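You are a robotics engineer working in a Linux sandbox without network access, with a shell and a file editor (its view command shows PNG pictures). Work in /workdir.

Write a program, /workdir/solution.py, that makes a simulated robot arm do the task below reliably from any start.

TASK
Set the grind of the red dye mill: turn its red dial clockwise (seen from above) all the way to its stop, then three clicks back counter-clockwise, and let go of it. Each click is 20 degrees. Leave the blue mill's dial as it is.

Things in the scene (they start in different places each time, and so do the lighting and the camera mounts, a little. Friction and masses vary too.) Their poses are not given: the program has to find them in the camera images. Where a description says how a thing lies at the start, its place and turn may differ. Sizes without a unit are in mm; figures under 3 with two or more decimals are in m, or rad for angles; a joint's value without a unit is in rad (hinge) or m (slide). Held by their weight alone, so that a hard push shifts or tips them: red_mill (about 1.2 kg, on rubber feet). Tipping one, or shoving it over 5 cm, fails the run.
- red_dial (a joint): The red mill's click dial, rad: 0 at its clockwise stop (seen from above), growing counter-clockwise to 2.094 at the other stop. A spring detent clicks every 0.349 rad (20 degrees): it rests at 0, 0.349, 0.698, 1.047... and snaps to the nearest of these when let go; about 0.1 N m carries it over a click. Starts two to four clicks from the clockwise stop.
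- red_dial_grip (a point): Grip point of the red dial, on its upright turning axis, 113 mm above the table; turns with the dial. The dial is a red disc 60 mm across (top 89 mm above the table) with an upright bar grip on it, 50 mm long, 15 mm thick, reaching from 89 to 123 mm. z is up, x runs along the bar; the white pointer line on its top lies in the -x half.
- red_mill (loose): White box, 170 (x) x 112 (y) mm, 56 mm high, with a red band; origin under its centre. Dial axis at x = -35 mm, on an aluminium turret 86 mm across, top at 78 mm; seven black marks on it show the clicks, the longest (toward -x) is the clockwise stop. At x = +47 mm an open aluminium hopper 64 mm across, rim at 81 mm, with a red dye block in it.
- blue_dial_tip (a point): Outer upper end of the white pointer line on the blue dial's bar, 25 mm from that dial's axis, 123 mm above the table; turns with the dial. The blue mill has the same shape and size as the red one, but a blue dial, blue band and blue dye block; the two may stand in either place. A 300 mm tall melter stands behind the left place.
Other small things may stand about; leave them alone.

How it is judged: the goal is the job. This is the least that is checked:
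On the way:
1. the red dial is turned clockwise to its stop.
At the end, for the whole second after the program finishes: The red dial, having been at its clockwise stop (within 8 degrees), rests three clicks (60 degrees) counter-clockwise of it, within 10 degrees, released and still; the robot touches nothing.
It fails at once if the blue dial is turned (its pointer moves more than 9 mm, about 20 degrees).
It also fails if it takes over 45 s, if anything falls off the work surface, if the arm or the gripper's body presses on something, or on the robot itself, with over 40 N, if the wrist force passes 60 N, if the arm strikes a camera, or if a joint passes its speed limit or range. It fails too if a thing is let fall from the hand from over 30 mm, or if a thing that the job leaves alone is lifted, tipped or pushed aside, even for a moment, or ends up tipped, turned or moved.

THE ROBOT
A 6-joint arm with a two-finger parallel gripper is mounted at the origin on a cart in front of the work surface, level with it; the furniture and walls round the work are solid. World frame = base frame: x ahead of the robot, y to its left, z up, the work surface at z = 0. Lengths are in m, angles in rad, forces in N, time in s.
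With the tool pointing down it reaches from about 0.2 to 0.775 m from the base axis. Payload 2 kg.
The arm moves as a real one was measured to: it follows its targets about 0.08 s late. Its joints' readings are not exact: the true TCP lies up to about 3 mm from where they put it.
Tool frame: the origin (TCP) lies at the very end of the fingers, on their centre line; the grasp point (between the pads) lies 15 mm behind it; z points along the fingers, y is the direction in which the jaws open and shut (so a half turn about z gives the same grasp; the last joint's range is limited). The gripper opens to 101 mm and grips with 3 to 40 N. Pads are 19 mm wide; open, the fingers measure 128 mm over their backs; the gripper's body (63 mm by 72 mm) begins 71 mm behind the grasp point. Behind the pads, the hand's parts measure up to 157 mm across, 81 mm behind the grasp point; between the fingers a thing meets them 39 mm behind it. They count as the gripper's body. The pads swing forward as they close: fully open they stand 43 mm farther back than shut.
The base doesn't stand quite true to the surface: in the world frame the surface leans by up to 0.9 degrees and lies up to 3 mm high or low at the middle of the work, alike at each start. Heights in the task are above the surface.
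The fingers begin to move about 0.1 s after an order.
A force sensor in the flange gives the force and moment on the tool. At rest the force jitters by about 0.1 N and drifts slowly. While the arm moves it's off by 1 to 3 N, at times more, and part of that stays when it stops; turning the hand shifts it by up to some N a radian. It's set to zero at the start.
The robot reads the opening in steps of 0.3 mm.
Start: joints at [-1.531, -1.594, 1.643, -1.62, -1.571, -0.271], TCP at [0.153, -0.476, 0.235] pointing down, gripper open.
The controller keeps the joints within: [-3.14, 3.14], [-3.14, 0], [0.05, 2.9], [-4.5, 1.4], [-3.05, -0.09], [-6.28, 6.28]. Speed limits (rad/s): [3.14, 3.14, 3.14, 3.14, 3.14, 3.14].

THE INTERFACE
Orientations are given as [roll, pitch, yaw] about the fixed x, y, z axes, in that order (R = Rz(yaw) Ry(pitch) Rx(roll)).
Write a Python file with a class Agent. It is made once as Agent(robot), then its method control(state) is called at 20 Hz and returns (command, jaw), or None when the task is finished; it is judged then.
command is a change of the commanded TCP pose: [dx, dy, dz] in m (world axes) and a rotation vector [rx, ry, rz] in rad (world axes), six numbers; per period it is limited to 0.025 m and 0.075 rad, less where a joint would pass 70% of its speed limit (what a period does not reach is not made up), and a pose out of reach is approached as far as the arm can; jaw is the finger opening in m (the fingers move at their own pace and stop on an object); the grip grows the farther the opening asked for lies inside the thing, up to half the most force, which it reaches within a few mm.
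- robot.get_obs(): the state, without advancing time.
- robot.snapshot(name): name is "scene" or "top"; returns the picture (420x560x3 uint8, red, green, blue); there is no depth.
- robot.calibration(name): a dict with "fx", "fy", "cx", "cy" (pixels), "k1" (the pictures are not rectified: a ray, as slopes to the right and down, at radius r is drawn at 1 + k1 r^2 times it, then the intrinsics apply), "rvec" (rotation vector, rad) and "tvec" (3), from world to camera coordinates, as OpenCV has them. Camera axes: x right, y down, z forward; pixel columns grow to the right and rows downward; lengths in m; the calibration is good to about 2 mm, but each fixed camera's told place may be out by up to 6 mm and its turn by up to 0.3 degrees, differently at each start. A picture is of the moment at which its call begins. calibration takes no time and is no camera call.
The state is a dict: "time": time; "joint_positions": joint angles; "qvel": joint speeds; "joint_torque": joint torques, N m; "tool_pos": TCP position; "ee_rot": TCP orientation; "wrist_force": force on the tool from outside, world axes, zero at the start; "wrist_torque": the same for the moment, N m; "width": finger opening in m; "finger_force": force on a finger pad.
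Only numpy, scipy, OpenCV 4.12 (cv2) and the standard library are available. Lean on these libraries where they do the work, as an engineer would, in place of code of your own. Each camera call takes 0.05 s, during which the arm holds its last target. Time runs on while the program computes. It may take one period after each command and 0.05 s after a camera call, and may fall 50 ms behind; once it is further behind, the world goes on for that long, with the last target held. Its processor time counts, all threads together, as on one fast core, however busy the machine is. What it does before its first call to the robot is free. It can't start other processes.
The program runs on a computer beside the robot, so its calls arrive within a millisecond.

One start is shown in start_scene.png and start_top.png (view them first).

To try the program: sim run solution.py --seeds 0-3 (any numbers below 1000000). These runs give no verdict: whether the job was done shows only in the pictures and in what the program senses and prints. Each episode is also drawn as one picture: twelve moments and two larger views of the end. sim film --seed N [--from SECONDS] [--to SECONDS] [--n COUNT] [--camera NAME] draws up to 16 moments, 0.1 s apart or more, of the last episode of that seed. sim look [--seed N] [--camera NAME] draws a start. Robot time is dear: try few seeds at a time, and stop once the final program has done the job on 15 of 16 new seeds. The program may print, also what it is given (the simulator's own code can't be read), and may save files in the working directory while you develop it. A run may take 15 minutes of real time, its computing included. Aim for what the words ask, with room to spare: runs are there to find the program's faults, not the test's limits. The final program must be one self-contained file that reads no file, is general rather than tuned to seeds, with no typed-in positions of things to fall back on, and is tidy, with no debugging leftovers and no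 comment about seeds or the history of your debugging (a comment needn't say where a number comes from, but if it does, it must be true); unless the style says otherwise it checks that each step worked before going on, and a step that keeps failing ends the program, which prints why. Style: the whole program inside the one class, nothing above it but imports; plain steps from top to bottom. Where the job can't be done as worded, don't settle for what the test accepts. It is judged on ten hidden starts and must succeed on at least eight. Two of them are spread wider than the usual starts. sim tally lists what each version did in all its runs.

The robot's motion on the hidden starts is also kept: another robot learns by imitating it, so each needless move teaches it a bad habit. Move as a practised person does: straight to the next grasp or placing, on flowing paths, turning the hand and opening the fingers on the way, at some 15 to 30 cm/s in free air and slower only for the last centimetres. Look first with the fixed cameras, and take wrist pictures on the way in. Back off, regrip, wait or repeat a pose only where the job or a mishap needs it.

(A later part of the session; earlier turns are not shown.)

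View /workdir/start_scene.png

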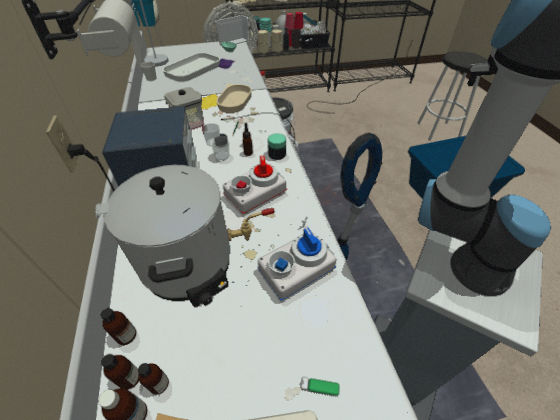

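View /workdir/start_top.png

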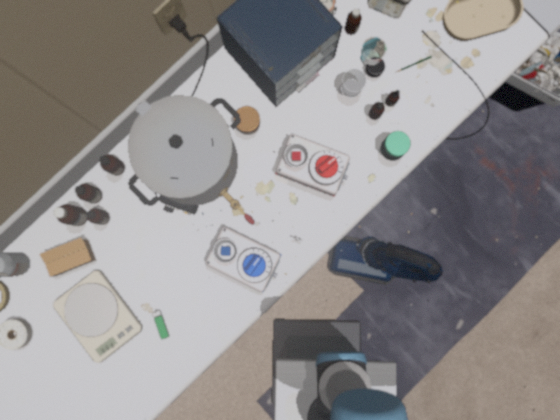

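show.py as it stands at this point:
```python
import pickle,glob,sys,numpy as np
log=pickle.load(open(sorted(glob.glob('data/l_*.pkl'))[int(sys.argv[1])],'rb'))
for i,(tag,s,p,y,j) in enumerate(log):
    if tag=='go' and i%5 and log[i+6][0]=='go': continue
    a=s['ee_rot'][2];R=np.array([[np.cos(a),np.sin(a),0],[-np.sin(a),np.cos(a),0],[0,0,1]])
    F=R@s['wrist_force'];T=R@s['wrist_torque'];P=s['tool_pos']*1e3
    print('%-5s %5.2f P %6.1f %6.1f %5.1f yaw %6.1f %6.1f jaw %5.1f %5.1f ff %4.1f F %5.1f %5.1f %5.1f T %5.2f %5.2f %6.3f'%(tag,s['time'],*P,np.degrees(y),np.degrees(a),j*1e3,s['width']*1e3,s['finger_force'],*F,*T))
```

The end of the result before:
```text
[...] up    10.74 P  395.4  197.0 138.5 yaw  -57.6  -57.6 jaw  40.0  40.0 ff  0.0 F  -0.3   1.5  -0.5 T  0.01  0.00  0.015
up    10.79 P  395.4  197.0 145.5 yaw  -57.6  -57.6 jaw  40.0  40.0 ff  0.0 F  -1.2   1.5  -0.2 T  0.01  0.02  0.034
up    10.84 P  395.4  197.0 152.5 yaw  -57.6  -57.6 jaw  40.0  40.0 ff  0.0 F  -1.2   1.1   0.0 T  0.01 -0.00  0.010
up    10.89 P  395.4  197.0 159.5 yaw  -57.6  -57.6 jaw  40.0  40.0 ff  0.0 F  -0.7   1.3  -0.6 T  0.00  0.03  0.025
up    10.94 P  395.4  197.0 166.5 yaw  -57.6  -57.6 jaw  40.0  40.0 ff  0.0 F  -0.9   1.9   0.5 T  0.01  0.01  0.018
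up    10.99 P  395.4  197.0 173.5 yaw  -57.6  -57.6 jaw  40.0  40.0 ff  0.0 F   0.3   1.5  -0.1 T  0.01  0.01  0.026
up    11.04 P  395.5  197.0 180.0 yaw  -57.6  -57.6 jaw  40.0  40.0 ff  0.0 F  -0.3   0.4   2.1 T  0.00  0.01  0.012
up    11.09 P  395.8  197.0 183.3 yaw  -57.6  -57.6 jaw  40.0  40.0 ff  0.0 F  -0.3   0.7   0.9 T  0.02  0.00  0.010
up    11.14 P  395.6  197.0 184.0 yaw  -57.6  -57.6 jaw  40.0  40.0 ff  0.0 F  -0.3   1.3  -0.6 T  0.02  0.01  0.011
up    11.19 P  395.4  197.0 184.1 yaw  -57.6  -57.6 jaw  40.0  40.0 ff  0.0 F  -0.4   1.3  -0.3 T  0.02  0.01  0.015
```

```bash
cd /workdir; python3 show.py -1 | grep -v -E '^(go|up)' | awk 'NR>20'
```

View /workdir/pics/film_14_0.png

```text
close  4.88 P  612.8  118.1 100.0 yaw  -12.7  -12.7 jaw  24.4  28.1 ff  0.0 F  -5.5  -2.9   0.2 T -0.09  0.18  0.046
close  4.92 P  612.8  118.1 100.0 yaw  -12.7  -12.7 jaw  23.2  26.7 ff  0.0 F  -5.6  -3.0   0.2 T -0.09  0.18  0.049
close  4.97 P  612.8  118.1 100.0 yaw  -12.7  -12.7 jaw  22.0  25.6 ff  0.0 F  -5.5  -2.9   0.0 T -0.08  0.18  0.035
close  5.03 P  612.8  118.1 100.0 yaw  -12.7  -12.7 jaw  20.8  24.4 ff  0.0 F  -5.7  -2.8   0.2 T -0.10  0.20  0.043
close  5.08 P  612.8  118.1 100.0 yaw  -12.7  -12.7 jaw  19.6  23.3 ff  0.0 F  -5.4  -2.9   0.2 T -0.09  0.19  0.045
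close  5.12 P  612.8  118.1 100.0 yaw  -12.7  -12.7 jaw  18.4  22.2 ff  0.0 F  -5.8  -2.9   0.2 T -0.10  0.18  0.040
close  5.17 P  612.8  118.1 100.0 yaw  -12.7  -12.7 jaw  17.2  20.7 ff  0.0 F  -5.7  -3.0   0.3 T -0.10  0.18  0.045
close  5.22 P  612.8  118.1 100.0 yaw  -12.7  -12.7 jaw  16.0  19.6 ff  0.0 F  -5.6  -2.8   0.2 T -0.11  0.18  0.039
close  5.28 P  612.8  118.1 100.0 yaw  -12.7  -12.7 jaw  14.8  18.5 ff  0.0 F  -5.6  -2.9   0.3 T -0.10  0.19  0.046
close  5.33 P  612.8  118.1 100.0 yaw  -12.7  -12.7 jaw  13.6  17.3 ff  0.0 F  -5.4  -2.9   0.3 T -0.10  0.18  0.042
close  5.38 P  612.8  118.0 100.0 yaw  -12.7  -12.7 jaw  12.4  16.2 ff  0.4 F  -5.6  -3.5   0.8 T -0.36  0.20  0.029
close  5.42 P  612.8  117.9 100.1 yaw  -12.7  -12.7 jaw  11.2  15.3 ff  6.7 F  -6.1  -4.2   1.8 T -0.57  0.36  0.003
close  5.47 P  612.9  117.9 100.2 yaw  -12.7  -12.7 jaw  10.0  14.8 ff 16.5 F  -6.5  -4.3   2.9 T -0.64  0.47 -0.066
close  5.53 P  612.8  117.9 100.2 yaw  -12.7  -12.7 jaw   8.8  14.8 ff 16.7 F  -6.3  -4.4   2.8 T -0.62  0.44 -0.048
close  5.58 P  612.8  117.9 100.2 yaw  -12.7  -12.7 jaw   7.6  14.8 ff 16.7 F  -6.2  -4.2   2.5 T -0.63  0.44 -0.048
hold   5.62 P  612.8  117.9 100.2 yaw  -12.7  -12.7 jaw   7.6  14.8 ff 16.7 F  -6.4  -4.0   2.9 T -0.62  0.45 -0.070
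hold   5.67 P  612.8  117.9 100.2 yaw  -12.7  -12.7 jaw   7.6  14.8 ff 16.7 F  -6.1  -4.2   2.9 T -0.61  0.43 -0.070
hold   5.72 P  612.8  117.9 100.2 yaw  -12.7  -12.7 jaw   7.6  14.8 ff 16.7 F  -6.3  -4.3   2.9 T -0.61  0.44 -0.064
hold   5.78 P  612.8  117.9 100.2 yaw  -12.7  -12.7 jaw   7.6  14.8 ff 16.7 F  -6.3  -4.2   3.1 T -0.63  0.45 -0.063
hold   5.83 P  612.8  117.9 100.2 yaw  -12.7  -12.7 jaw   7.6  14.8 ff 16.7 F  -6.3  -4.3   2.7 T -0.63  0.44 -0.056
hold   5.88 P  612.8  117.9 100.2 yaw  -12.7  -12.7 jaw   7.6  14.8 ff 16.7 F  -6.3  -4.4   2.9 T -0.61  0.46 -0.060
hold   5.92 P  612.8  117.9 100.2 yaw  -12.7  -12.7 jaw   7.6  14.8 ff 16.7 F  -6.2  -4.1   2.9 T -0.63  0.43 -0.057
hold   5.97 P  612.8  117.9 100.2 yaw  -12.7  -12.7 jaw   7.6  14.8 ff 16.7 F  -6.4  -4.2   2.9 T -0.61  0.45 -0.059
cw     6.03 P  612.8  117.9 100.2 yaw  -13.9  -12.7 jaw   7.6  14.8 ff 16.7 F  -6.2  -4.2   2.9 T -0.62  0.43 -0.062
cw     6.08 P  612.8  117.9 100.2 yaw  -15.0  -12.8 jaw   7.6  14.8 ff 16.7 F  -6.3  -4.1   2.9 T -0.62  0.42 -0.049
cw     6.12 P  612.9  117.9 100.2 yaw  -16.2  -13.5 jaw   7.6  14.5 ff 16.6 F  -6.0  -4.0   2.4 T -0.61  0.33  0.020
cw     6.17 P  612.9  117.8 100.2 yaw  -17.3  -14.5 jaw   7.6  14.5 ff 16.8 F  -5.0  -4.1   2.7 T -0.59  0.06  0.089
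cw     6.22 P  613.0  117.8 100.2 yaw  -18.4  -15.6 jaw   7.6  14.5 ff 17.0 F  -4.9  -5.0   2.0 T -0.64  0.07  0.180
cw     6.28 P  613.0  117.8 100.2 yaw  -19.6  -16.7 jaw   7.6  14.5 ff 17.0 F  -4.9  -4.0   2.2 T -0.62  0.02  0.194
cw     6.33 P  613.0  117.8 100.2 yaw  -20.7  -17.9 jaw   7.6  14.5 ff 17.0 F  -4.7  -4.2   2.8 T -0.57  0.00  0.183
cw     6.38 P  613.0  117.9 100.2 yaw  -21.9  -19.0 jaw   7.6  14.5 ff 17.0 F  -3.7  -3.6   2.0 T -0.55 -0.03  0.148
cw     6.42 P  613.0  117.9 100.2 yaw  -23.0  -20.2 jaw   7.6  14.5 ff 17.0 F  -4.7  -4.1   1.9 T -0.54 -0.02  0.133
cw     6.47 P  613.0  117.9 100.2 yaw  -24.2  -21.3 jaw   7.6  14.5 ff 17.0 F  -4.5  -3.4   2.5 T -0.50 -0.06  0.098
cw     6.53 P  613.0  117.9 100.2 yaw  -25.3  -22.4 jaw   7.6  14.5 ff 17.1 F  -4.0  -4.2   1.8 T -0.50 -0.06  0.098
cw     6.58 P  613.0  117.9 100.2 yaw  -26.5  -23.6 jaw   7.6  14.5 ff 17.1 F  -4.1  -3.6   2.0 T -0.44 -0.06  0.070
cw     6.62 P  613.0  117.9 100.2 yaw  -27.6  -24.7 jaw   7.6  14.5 ff 17.1 F  -4.1  -3.5   2.3 T -0.43 -0.08  0.065
cw     6.67 P  613.0  117.9 100.2 yaw  -28.8  -25.9 jaw   7.6  14.5 ff 17.2 F  -3.7  -3.1   2.3 T -0.37 -0.10  0.037
cw     6.72 P  613.0  117.9 100.2 yaw  -29.9  -27.0 jaw   7.6  14.5 ff 17.2 F  -2.9  -2.9   2.2 T -0.35 -0.11  0.034
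cw     6.78 P  613.0  117.9 100.2 yaw  -31.0  -28.2 jaw   7.6  14.5 ff 17.3 F  -3.5  -3.4   1.9 T -0.34 -0.10  0.029
cw     6.83 P  613.0  117.9 100.2 yaw  -32.2  -29.3 jaw   7.6  14.5 ff 17.3 F  -2.8  -2.8   2.0 T -0.29 -0.11  0.019
cw     6.88 P  613.0  117.9 100.2 yaw  -33.3  -30.5 jaw   7.6  14.5 ff 17.3 F  -3.1  -2.7   2.4 T -0.26 -0.09  0.001
cw     6.92 P  613.0  117.9 100.2 yaw  -34.5  -31.6 jaw   7.6  14.5 ff 17.4 F  -3.5  -2.5   2.4 T -0.24 -0.13  0.007
cw     6.97 P  613.0  118.0 100.2 yaw  -35.6  -32.8 jaw   7.6  14.5 ff 17.4 F  -3.0  -2.5   2.3 T -0.20 -0.10 -0.026
cw     7.03 P  613.0  118.0 100.2 yaw  -36.8  -33.9 jaw   7.6  14.5 ff 17.5 F  -2.3  -2.8   1.5 T -0.19 -0.15 -0.018
cw     7.08 P  613.0  118.0 100.2 yaw  -37.9  -35.1 jaw   7.6  14.5 ff 17.0 F  -2.4  -2.2   2.0 T -0.14 -0.26  0.106
cw     7.12 P  613.0  118.0 100.2 yaw  -39.1  -36.2 jaw   7.6  14.5 ff 17.0 F  -2.5  -2.1   2.4 T -0.12 -0.27  0.197
cw     7.17 P  613.0  118.0 100.2 yaw  -40.2  -37.3 jaw   7.6  14.5 ff 17.0 F  -2.4  -1.7   1.7 T -0.09 -0.31  0.169
cw     7.22 P  613.0  118.0 100.2 yaw  -41.4  -38.5 jaw   7.6  14.5 ff 17.0 F  -1.9  -1.6   1.4 T -0.05 -0.31  0.145
cw     7.28 P  613.0  118.0 100.2 yaw  -42.5  -39.6 jaw   7.6  14.5 ff 17.1 F  -1.5  -1.6   1.1 T -0.01 -0.32  0.122
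cw     7.33 P  613.0  118.0 100.2 yaw  -43.7  -40.8 jaw   7.6  14.5 ff 17.1 F  -1.3  -1.4   1.4 T -0.00 -0.32  0.101
cw     7.38 P  613.0  118.0 100.2 yaw  -44.8  -41.9 jaw   7.6  14.5 ff 17.1 F  -1.3  -1.1   1.5 T  0.08 -0.29  0.076
cw     7.42 P  613.0  118.0 100.2 yaw  -45.9  -43.1 jaw   7.6  14.5 ff 17.1 F  -2.0  -1.4   1.2 T  0.08 -0.30  0.064
cw     7.47 P  613.0  118.0 100.2 yaw  -47.1  -44.2 jaw   7.6  14.5 ff 17.2 F  -1.4  -0.8   1.2 T  0.11 -0.31  0.066
cw     7.53 P  613.0  118.0 100.2 yaw  -48.2  -45.4 jaw   7.6  14.5 ff 17.2 F  -1.4  -0.4   1.5 T  0.16 -0.28  0.051
cw     7.58 P  613.1  118.0 100.2 yaw  -49.4  -46.5 jaw   7.6  14.5 ff 17.2 F  -1.4  -0.3   1.0 T  0.20 -0.26  0.031
cw     7.62 P  613.1  118.0 100.2 yaw  -50.5  -47.7 jaw   7.6  14.5 ff 17.3 F  -1.5  -0.5   0.6 T  0.25 -0.28  0.016
cw     7.67 P  613.1  118.1 100.2 yaw  -51.7  -48.8 jaw   7.6  14.5 ff 17.3 F  -1.7  -0.7   1.3 T  0.26 -0.25  0.007
cw     7.72 P  613.1  118.1 100.2 yaw  -52.8  -50.0 jaw   7.6  14.5 ff 17.4 F  -1.6  -0.4   0.8 T  0.30 -0.25 -0.019
cw     7.78 P  613.1  118.1 100.2 yaw  -54.0  -51.1 jaw   7.6  14.5 ff 17.4 F  -1.5   0.2   1.2 T  0.32 -0.23 -0.014
cw     7.83 P  613.1  118.1 100.2 yaw  -55.1  -52.2 jaw   7.6  14.5 ff 17.4 F  -1.1   0.0   1.1 T  0.36 -0.25 -0.044
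cw     7.88 P  613.1  118.1 100.2 yaw  -56.3  -53.4 jaw   7.6  14.5 ff 17.5 F  -1.2   0.6   1.5 T  0.41 -0.22 -0.037
cw     7.92 P  613.1  118.1 100.2 yaw  -57.4  -54.5 jaw   7.6  14.5 ff 17.2 F  -1.1   0.7   1.2 T  0.45 -0.30  0.035
cw     7.97 P  613.1  118.1 100.2 yaw  -58.5  -55.7 jaw   7.6  14.5 ff 17.1 F  -1.0  -0.0   1.0 T  0.49 -0.22  0.161
cw     8.03 P  613.1  118.1 100.2 yaw  -59.7  -56.8 jaw   7.6  14.5 ff 17.1 F  -0.8   0.8   0.7 T  0.54 -0.27  0.184
cw     8.07 P  613.1  118.1 100.2 yaw  -60.8  -58.0 jaw   7.6  14.5 ff 17.1 F  -1.1   1.6   0.7 T  0.59 -0.27  0.160
cw     8.12 P  613.1  118.1 100.2 yaw  -62.0  -59.1 jaw   7.6  14.5 ff 17.1 F  -1.0   0.9   1.2 T  0.60 -0.21  0.130
cw     8.18 P  613.1  118.1 100.2 yaw  -63.1  -60.3 jaw   7.6  14.5 ff 17.1 F  -1.0   1.2   0.9 T  0.65 -0.23  0.084
cw     8.22 P  613.1  118.1 100.2 yaw  -64.3  -61.4 jaw   7.6  14.5 ff 17.1 F  -0.9   1.1   1.4 T  0.69 -0.19  0.069
cw     8.28 P  613.1  118.1 100.2 yaw  -65.4  -62.5 jaw   7.6  14.5 ff 17.1 F  -0.7   1.8   0.8 T  0.72 -0.17  0.068
cw     8.32 P  613.1  118.1 100.2 yaw  -66.6  -63.7 jaw   7.6  14.5 ff 17.1 F   0.4   1.3   1.3 T  0.77 -0.17  0.041
cw     8.38 P  613.1  118.1 100.2 yaw  -67.7  -64.8 jaw   7.6  14.5 ff 17.1 F  -0.2   1.6   0.3 T  0.80 -0.17  0.048
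cw     8.43 P  613.2  118.2 100.2 yaw  -68.9  -66.0 jaw   7.6  14.5 ff 17.1 F  -0.5   2.0   0.8 T  0.85 -0.11  0.023
cw     8.47 P  613.2  118.2 100.2 yaw  -70.0  -67.1 jaw   7.6  14.5 ff 17.2 F  -0.3   2.2   0.8 T  0.90 -0.11  0.010
cw     8.53 P  613.2  118.2 100.2 yaw  -71.2  -68.3 jaw   7.6  14.5 ff 17.2 F  -1.0   2.5   0.2 T  0.91 -0.09  0.020
cw     8.57 P  613.2  118.2 100.2 yaw  -72.3  -69.4 jaw   7.6  14.5 ff 17.2 F  -0.4   2.7  -0.0 T  0.95 -0.05 -0.014
cw     8.62 P  613.2  118.2 100.2 yaw  -73.4  -70.6 jaw   7.6  14.5 ff 17.2 F   0.2   2.5  -0.1 T  0.97 -0.03 -0.046
cw     8.68 P  613.2  118.2 100.2 yaw  -74.6  -71.7 jaw   7.6  14.5 ff 17.2 F  -0.3   3.0   0.0 T  1.04 -0.01 -0.026
cw     8.72 P  613.2  118.2 100.2 yaw  -75.7  -72.9 jaw   7.6  14.5 ff 17.2 F  -0.5   3.8   0.6 T  1.07  0.01 -0.056
cw     8.78 P  613.2  118.2 100.2 yaw  -76.9  -74.0 jaw   7.6  14.5 ff 17.2 F  -0.2   4.5   0.0 T  1.10  0.04 -0.058
cw     8.82 P  613.2  118.2 100.2 yaw  -78.0  -75.2 jaw   7.6  14.5 ff 17.2 F  -0.9   3.6  -0.4 T  1.10  0.01  0.090
cw     8.88 P  613.2  118.2 100.2 yaw  -79.2  -76.3 jaw   7.6  14.5 ff 17.3 F  -0.5   2.5   0.4 T  0.75  0.01  0.179
cw     8.93 P  613.1  118.2 100.2 yaw  -80.3  -77.4 jaw   7.6  14.5 ff 17.2 F  -0.4   2.7   1.2 T  0.84  0.00  0.146
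cw     8.97 P  613.1  118.2 100.2 yaw  -81.5  -78.6 jaw   7.6  14.5 ff 17.3 F   0.4   3.0   1.1 T  0.88  0.04  0.119
cw     9.03 P  613.2  118.2 100.2 yaw  -82.6  -79.7 jaw   7.6  14.5 ff 17.2 F  -0.2   2.9   0.9 T  0.90  0.06  0.106
cw     9.07 P  613.2  118.2 100.2 yaw  -83.8  -80.9 jaw   7.6  14.5 ff 17.2 F  -0.1   3.2   0.8 T  0.95  0.09  0.097
cw     9.12 P  613.2  118.2 100.2 yaw  -84.9  -82.0 jaw   7.6  14.5 ff 17.2 F  -0.7   3.8   1.0 T  0.99  0.14  0.069
cw     9.18 P  613.2  118.2 100.2 yaw  -86.1  -83.2 jaw   7.6  14.5 ff 17.2 F  -0.7   4.0   0.7 T  1.04  0.17  0.056
cw     9.22 P  613.2  118.2 100.2 yaw  -87.2  -84.3 jaw   7.6  14.5 ff 17.2 F  -0.5   3.6   0.1 T  1.07  0.18  0.037
cw     9.28 P  613.2  118.2 100.2 yaw  -88.3  -85.5 jaw   7.6  14.5 ff 17.2 F  -1.0   4.4   1.0 T  1.10  0.21  0.033
cw     9.32 P  613.2  118.2 100.2 yaw  -89.5  -86.6 jaw   7.6  14.5 ff 17.2 F  -1.1   4.8   0.3 T  1.14  0.23 -0.000
cw     9.38 P  613.2  118.2 100.2 yaw  -90.6  -87.8 jaw   7.6  14.5 ff 17.2 F  -1.0   5.0   0.1 T  1.19  0.26  0.006
cw     9.43 P  613.2  118.2 100.2 yaw  -91.8  -88.9 jaw   7.6  14.5 ff 17.2 F  -0.9   4.6   0.5 T  1.17  0.30 -0.014
cw     9.47 P  613.2  118.2 100.2 yaw  -92.9  -90.1 jaw   7.6  14.5 ff 17.2 F  -0.5   5.5   0.1 T  1.24  0.30 -0.021
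cw     9.53 P  613.3  118.2 100.2 yaw  -94.1  -91.2 jaw   7.6  14.5 ff 17.2 F  -1.0   5.5  -0.3 T  1.27  0.34 -0.044
cw     9.57 P  613.3  118.2 100.2 yaw  -95.2  -92.3 jaw   7.6  14.5 ff 17.2 F  -1.1   5.4  -0.1 T  1.28  0.37 -0.034
cw     9.62 P  613.3  118.2 100.2 yaw  -96.4  -93.5 jaw   7.6  14.5 ff 17.2 F  -1.3   6.3   0.3 T  1.33  0.39 -0.061
cw     9.68 P  613.3  118.2 100.2 yaw  -97.5  -94.6 jaw   7.6  14.5 ff 17.2 F  -0.3   5.9   0.4 T  1.36  0.39 -0.030
hold   9.72 P  613.2  118.1 100.2 yaw  -97.5  -95.8 jaw   7.6  14.5 ff 17.5 F  -0.1   3.9   0.9 T  0.67  0.12  0.262
hold   9.78 P  613.0  118.1 100.2 yaw  -97.5  -96.8 jaw   7.6  14.5 ff 17.8 F   0.7   0.9   3.5 T -0.33 -0.14  0.319
hold   9.82 P  612.9  118.1 100.2 yaw  -97.5  -97.3 jaw   7.6  14.5 ff 17.8 F   0.6   1.7   3.0 T -0.21 -0.13  0.301
hold   9.88 P  612.9  118.1 100.2 yaw  -97.5  -97.4 jaw   7.6  14.5 ff 17.8 F   0.4   1.4   3.2 T -0.24 -0.15  0.329
ccw    9.93 P  612.9  118.1 100.2 yaw  -95.2  -97.5 jaw   7.6  14.5 ff 17.8 F   0.6   1.7   3.2 T -0.25 -0.15  0.327
ccw    9.97 P  612.9  118.1 100.2 yaw  -92.9  -97.3 jaw   7.6  14.5 ff 17.7 F   0.6   0.8   3.2 T -0.25 -0.15  0.248
ccw   10.03 P  612.8  118.1 100.2 yaw  -90.6  -95.9 jaw   7.6  14.5 ff 17.8 F  -0.8   0.4   1.8 T -0.35  0.02 -0.156
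ccw   10.07 P  612.8  118.1 100.2 yaw  -88.3  -93.9 jaw   7.6  14.5 ff 17.9 F  -0.7   0.3   3.1 T -0.43  0.03 -0.156
ccw   10.12 P  612.8  118.1 100.2 yaw  -86.1  -91.7 jaw   7.6  14.5 ff 17.8 F  -0.9   0.5   2.9 T -0.52  0.05 -0.094
ccw   10.18 P  612.8  118.1 100.2 yaw  -83.8  -89.5 jaw   7.6  14.5 ff 17.8 F  -0.3  -0.4   3.3 T -0.60  0.04 -0.074
ccw   10.22 P  612.8  118.1 100.2 yaw  -81.5  -87.2 jaw   7.6  14.5 ff 17.8 F  -0.6  -1.6   3.7 T -0.70  0.04 -0.039
ccw   10.28 P  612.7  118.1 100.2 yaw  -79.2  -84.9 jaw   7.6  14.5 ff 17.8 F   0.4  -1.8   3.8 T -0.78  0.06 -0.034
ccw   10.32 P  612.7  118.1 100.2 yaw  -76.9  -82.6 jaw   7.6  14.5 ff 17.8 F  -0.6  -1.5   4.2 T -0.86  0.12  0.013
ccw   10.38 P  612.7  118.1 100.2 yaw  -74.6  -80.3 jaw   7.6  14.5 ff 17.8 F  -0.7  -2.1   3.9 T -0.98  0.12  0.032
ccw   10.43 P  612.7  118.1 100.2 yaw  -72.3  -78.0 jaw   7.6  14.5 ff 17.8 F  -0.9  -2.1   4.5 T -1.06  0.17  0.047
ccw   10.47 P  612.7  118.1 100.2 yaw  -70.0  -75.7 jaw   7.6  14.5 ff 18.1 F  -1.5  -2.3   4.5 T -1.07  0.35 -0.164
ccw   10.53 P  612.6  118.1 100.2 yaw  -67.7  -73.5 jaw   7.6  14.5 ff 18.0 F  -1.2  -3.7   4.8 T -1.20  0.34 -0.145
ccw   10.57 P  612.6  118.1 100.2 yaw  -65.4  -71.2 jaw   7.6  14.5 ff 18.0 F  -1.5  -3.9   5.2 T -1.25  0.39 -0.086
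ccw   10.62 P  612.6  118.1 100.2 yaw  -63.1  -68.9 jaw   7.6  14.5 ff 17.9 F  -1.4  -3.8   5.2 T -1.34  0.44 -0.056
ccw   10.68 P  612.6  118.1 100.2 yaw  -60.8  -66.6 jaw   7.6  14.5 ff 17.9 F  -2.0  -4.4   5.7 T -1.42  0.53 -0.035
ccw   10.72 P  612.6  118.1 100.2 yaw  -58.5  -64.3 jaw   7.6  14.5 ff 17.9 F  -2.2  -4.8   5.6 T -1.48  0.56 -0.001
ccw   10.78 P  612.5  118.1 100.2 yaw  -56.3  -62.0 jaw   7.6  14.5 ff 18.0 F  -2.8  -5.9   5.8 T -1.55  0.62  0.024
ccw   10.82 P  612.5  118.0 100.2 yaw  -54.0  -59.7 jaw   7.6  14.5 ff 18.0 F  -2.6  -6.1   5.5 T -1.61  0.68  0.029
ccw   10.88 P  612.5  118.0 100.2 yaw  -51.7  -57.4 jaw   7.6  14.5 ff 18.0 F  -3.6  -6.2   5.6 T -1.67  0.78  0.041
ccw   10.93 P  612.5  118.0 100.2 yaw  -49.4  -55.1 jaw   7.6  14.5 ff 18.2 F  -2.7  -4.8   3.9 T -1.18  0.60 -0.178
ccw   10.97 P  612.6  118.0 100.2 yaw  -47.1  -52.8 jaw   7.6  14.5 ff 18.1 F  -3.3  -5.3   5.1 T -1.37  0.74 -0.128
ccw   11.03 P  612.6  118.0 100.2 yaw  -44.8  -50.5 jaw   7.6  14.5 ff 18.0 F  -3.7  -5.7   5.6 T -1.44  0.83 -0.064
ccw   11.07 P  612.5  118.0 100.2 yaw  -42.5  -48.2 jaw   7.6  14.5 ff 18.0 F  -4.9  -6.0   4.5 T -1.52  0.92 -0.053
ccw   11.12 P  612.5  118.0 100.2 yaw  -40.2  -46.0 jaw   7.6  14.5 ff 18.0 F  -5.0  -6.6   5.6 T -1.56  0.99 -0.030
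ccw   11.18 P  612.5  118.0 100.2 yaw  -37.9  -43.7 jaw   7.6  14.5 ff 18.0 F  -6.0  -6.8   5.3 T -1.62  1.08 -0.002
ccw   11.22 P  612.5  117.9 100.2 yaw  -35.6  -41.4 jaw   7.6  14.5 ff 18.0 F  -5.8  -6.3   5.8 T -1.65  1.15  0.033
ccw   11.28 P  612.5  117.9 100.2 yaw  -33.3  -39.1 jaw   7.6  14.5 ff 18.0 F  -6.8  -7.3   5.9 T -1.68  1.24  0.034
ccw   11.32 P  612.5  117.9 100.2 yaw  -32.7  -36.8 jaw   7.6  14.5 ff 18.0 F  -7.1  -7.7   5.5 T -1.68  1.34  0.021
hold  11.38 P  612.6  117.9 100.2 yaw  -32.7  -34.7 jaw   7.6  14.5 ff 18.1 F  -5.0  -5.7   4.3 T -1.12  0.83 -0.150
hold  11.43 P  612.6  117.9 100.2 yaw  -32.7  -33.4 jaw   7.6  14.5 ff 18.1 F  -5.6  -6.0   4.2 T -1.30  1.07 -0.121
hold  11.47 P  612.6  117.9 100.2 yaw  -32.7  -32.9 jaw   7.6  14.5 ff 18.0 F  -6.1  -5.7   4.3 T -1.31  1.09 -0.071
hold  11.53 P  612.6  117.9 100.2 yaw  -32.7  -32.8 jaw   7.6  14.5 ff 18.0 F  -6.2  -5.8   4.8 T -1.32  1.10 -0.051
hold  11.57 P  612.6  117.9 100.2 yaw  -32.7  -32.7 jaw   7.6  14.5 ff 18.0 F  -6.3  -5.7   5.0 T -1.33  1.10 -0.055
hold  11.62 P  612.6  117.9 100.2 yaw  -32.7  -32.7 jaw   7.6  14.5 ff 18.0 F  -6.4  -5.7   5.2 T -1.31  1.09 -0.065
open  11.68 P  612.6  117.9 100.2 yaw  -32.7  -32.7 jaw  40.0  14.5 ff 18.0 F  -6.2  -6.0   4.9 T -1.32  1.10 -0.068
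open  11.72 P  612.6  117.9 100.2 yaw  -32.7  -32.7 jaw  40.0  14.5 ff 18.0 F  -6.3  -5.7   5.0 T -1.31  1.10 -0.049
open  11.78 P  612.6  117.9 100.2 yaw  -32.7  -32.7 jaw  40.0  14.5 ff 18.0 F  -6.1  -5.5   5.0 T -1.31  1.10 -0.047
open  11.82 P  612.7  118.0 100.1 yaw  -32.7  -32.7 jaw  40.0  19.6 ff  0.0 F  -3.1  -2.4   0.2 T -0.08  0.10  0.022
open  11.88 P  612.8  118.1 100.0 yaw  -32.7  -32.7 jaw  40.0  25.8 ff  0.0 F  -3.1  -2.6  -0.2 T -0.08  0.11  0.031
open  11.93 P  612.8  118.1 100.0 yaw  -32.7  -32.7 jaw  40.0  32.1 ff  0.0 F  -3.2  -2.6   0.0 T -0.06  0.10  0.020
open  11.97 P  612.8  118.1 100.0 yaw  -32.7  -32.7 jaw  40.0  38.6 ff  0.0 F  -2.9  -2.6  -0.2 T -0.07  0.12  0.017
open  12.03 P  612.8  118.1 100.0 yaw  -32.7  -32.7 jaw  40.0  40.0 ff  0.0 F  -3.1  -2.5  -0.4 T -0.09  0.11  0.008
open  12.07 P  612.8  118.1 100.0 yaw  -32.7  -32.7 jaw  40.0  40.0 ff  0.0 F  -3.2  -2.2  -0.2 T -0.07  0.09  0.023
open  12.12 P  612.8  118.1 100.0 yaw  -32.7  -32.7 jaw  40.0  40.0 ff  0.0 F  -2.9  -2.4  -0.1 T -0.08  0.09  0.015
open  12.18 P  612.8  118.1 100.0 yaw  -32.7  -32.7 jaw  40.0  40.0 ff  0.0 F  -2.9  -2.5  -0.2 T -0.07  0.10  0.035
open  12.22 P  612.8  118.1 100.0 yaw  -32.7  -32.7 jaw  40.0  40.0 ff  0.0 F  -3.4  -2.2  -0.3 T -0.09  0.11  0.023
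```

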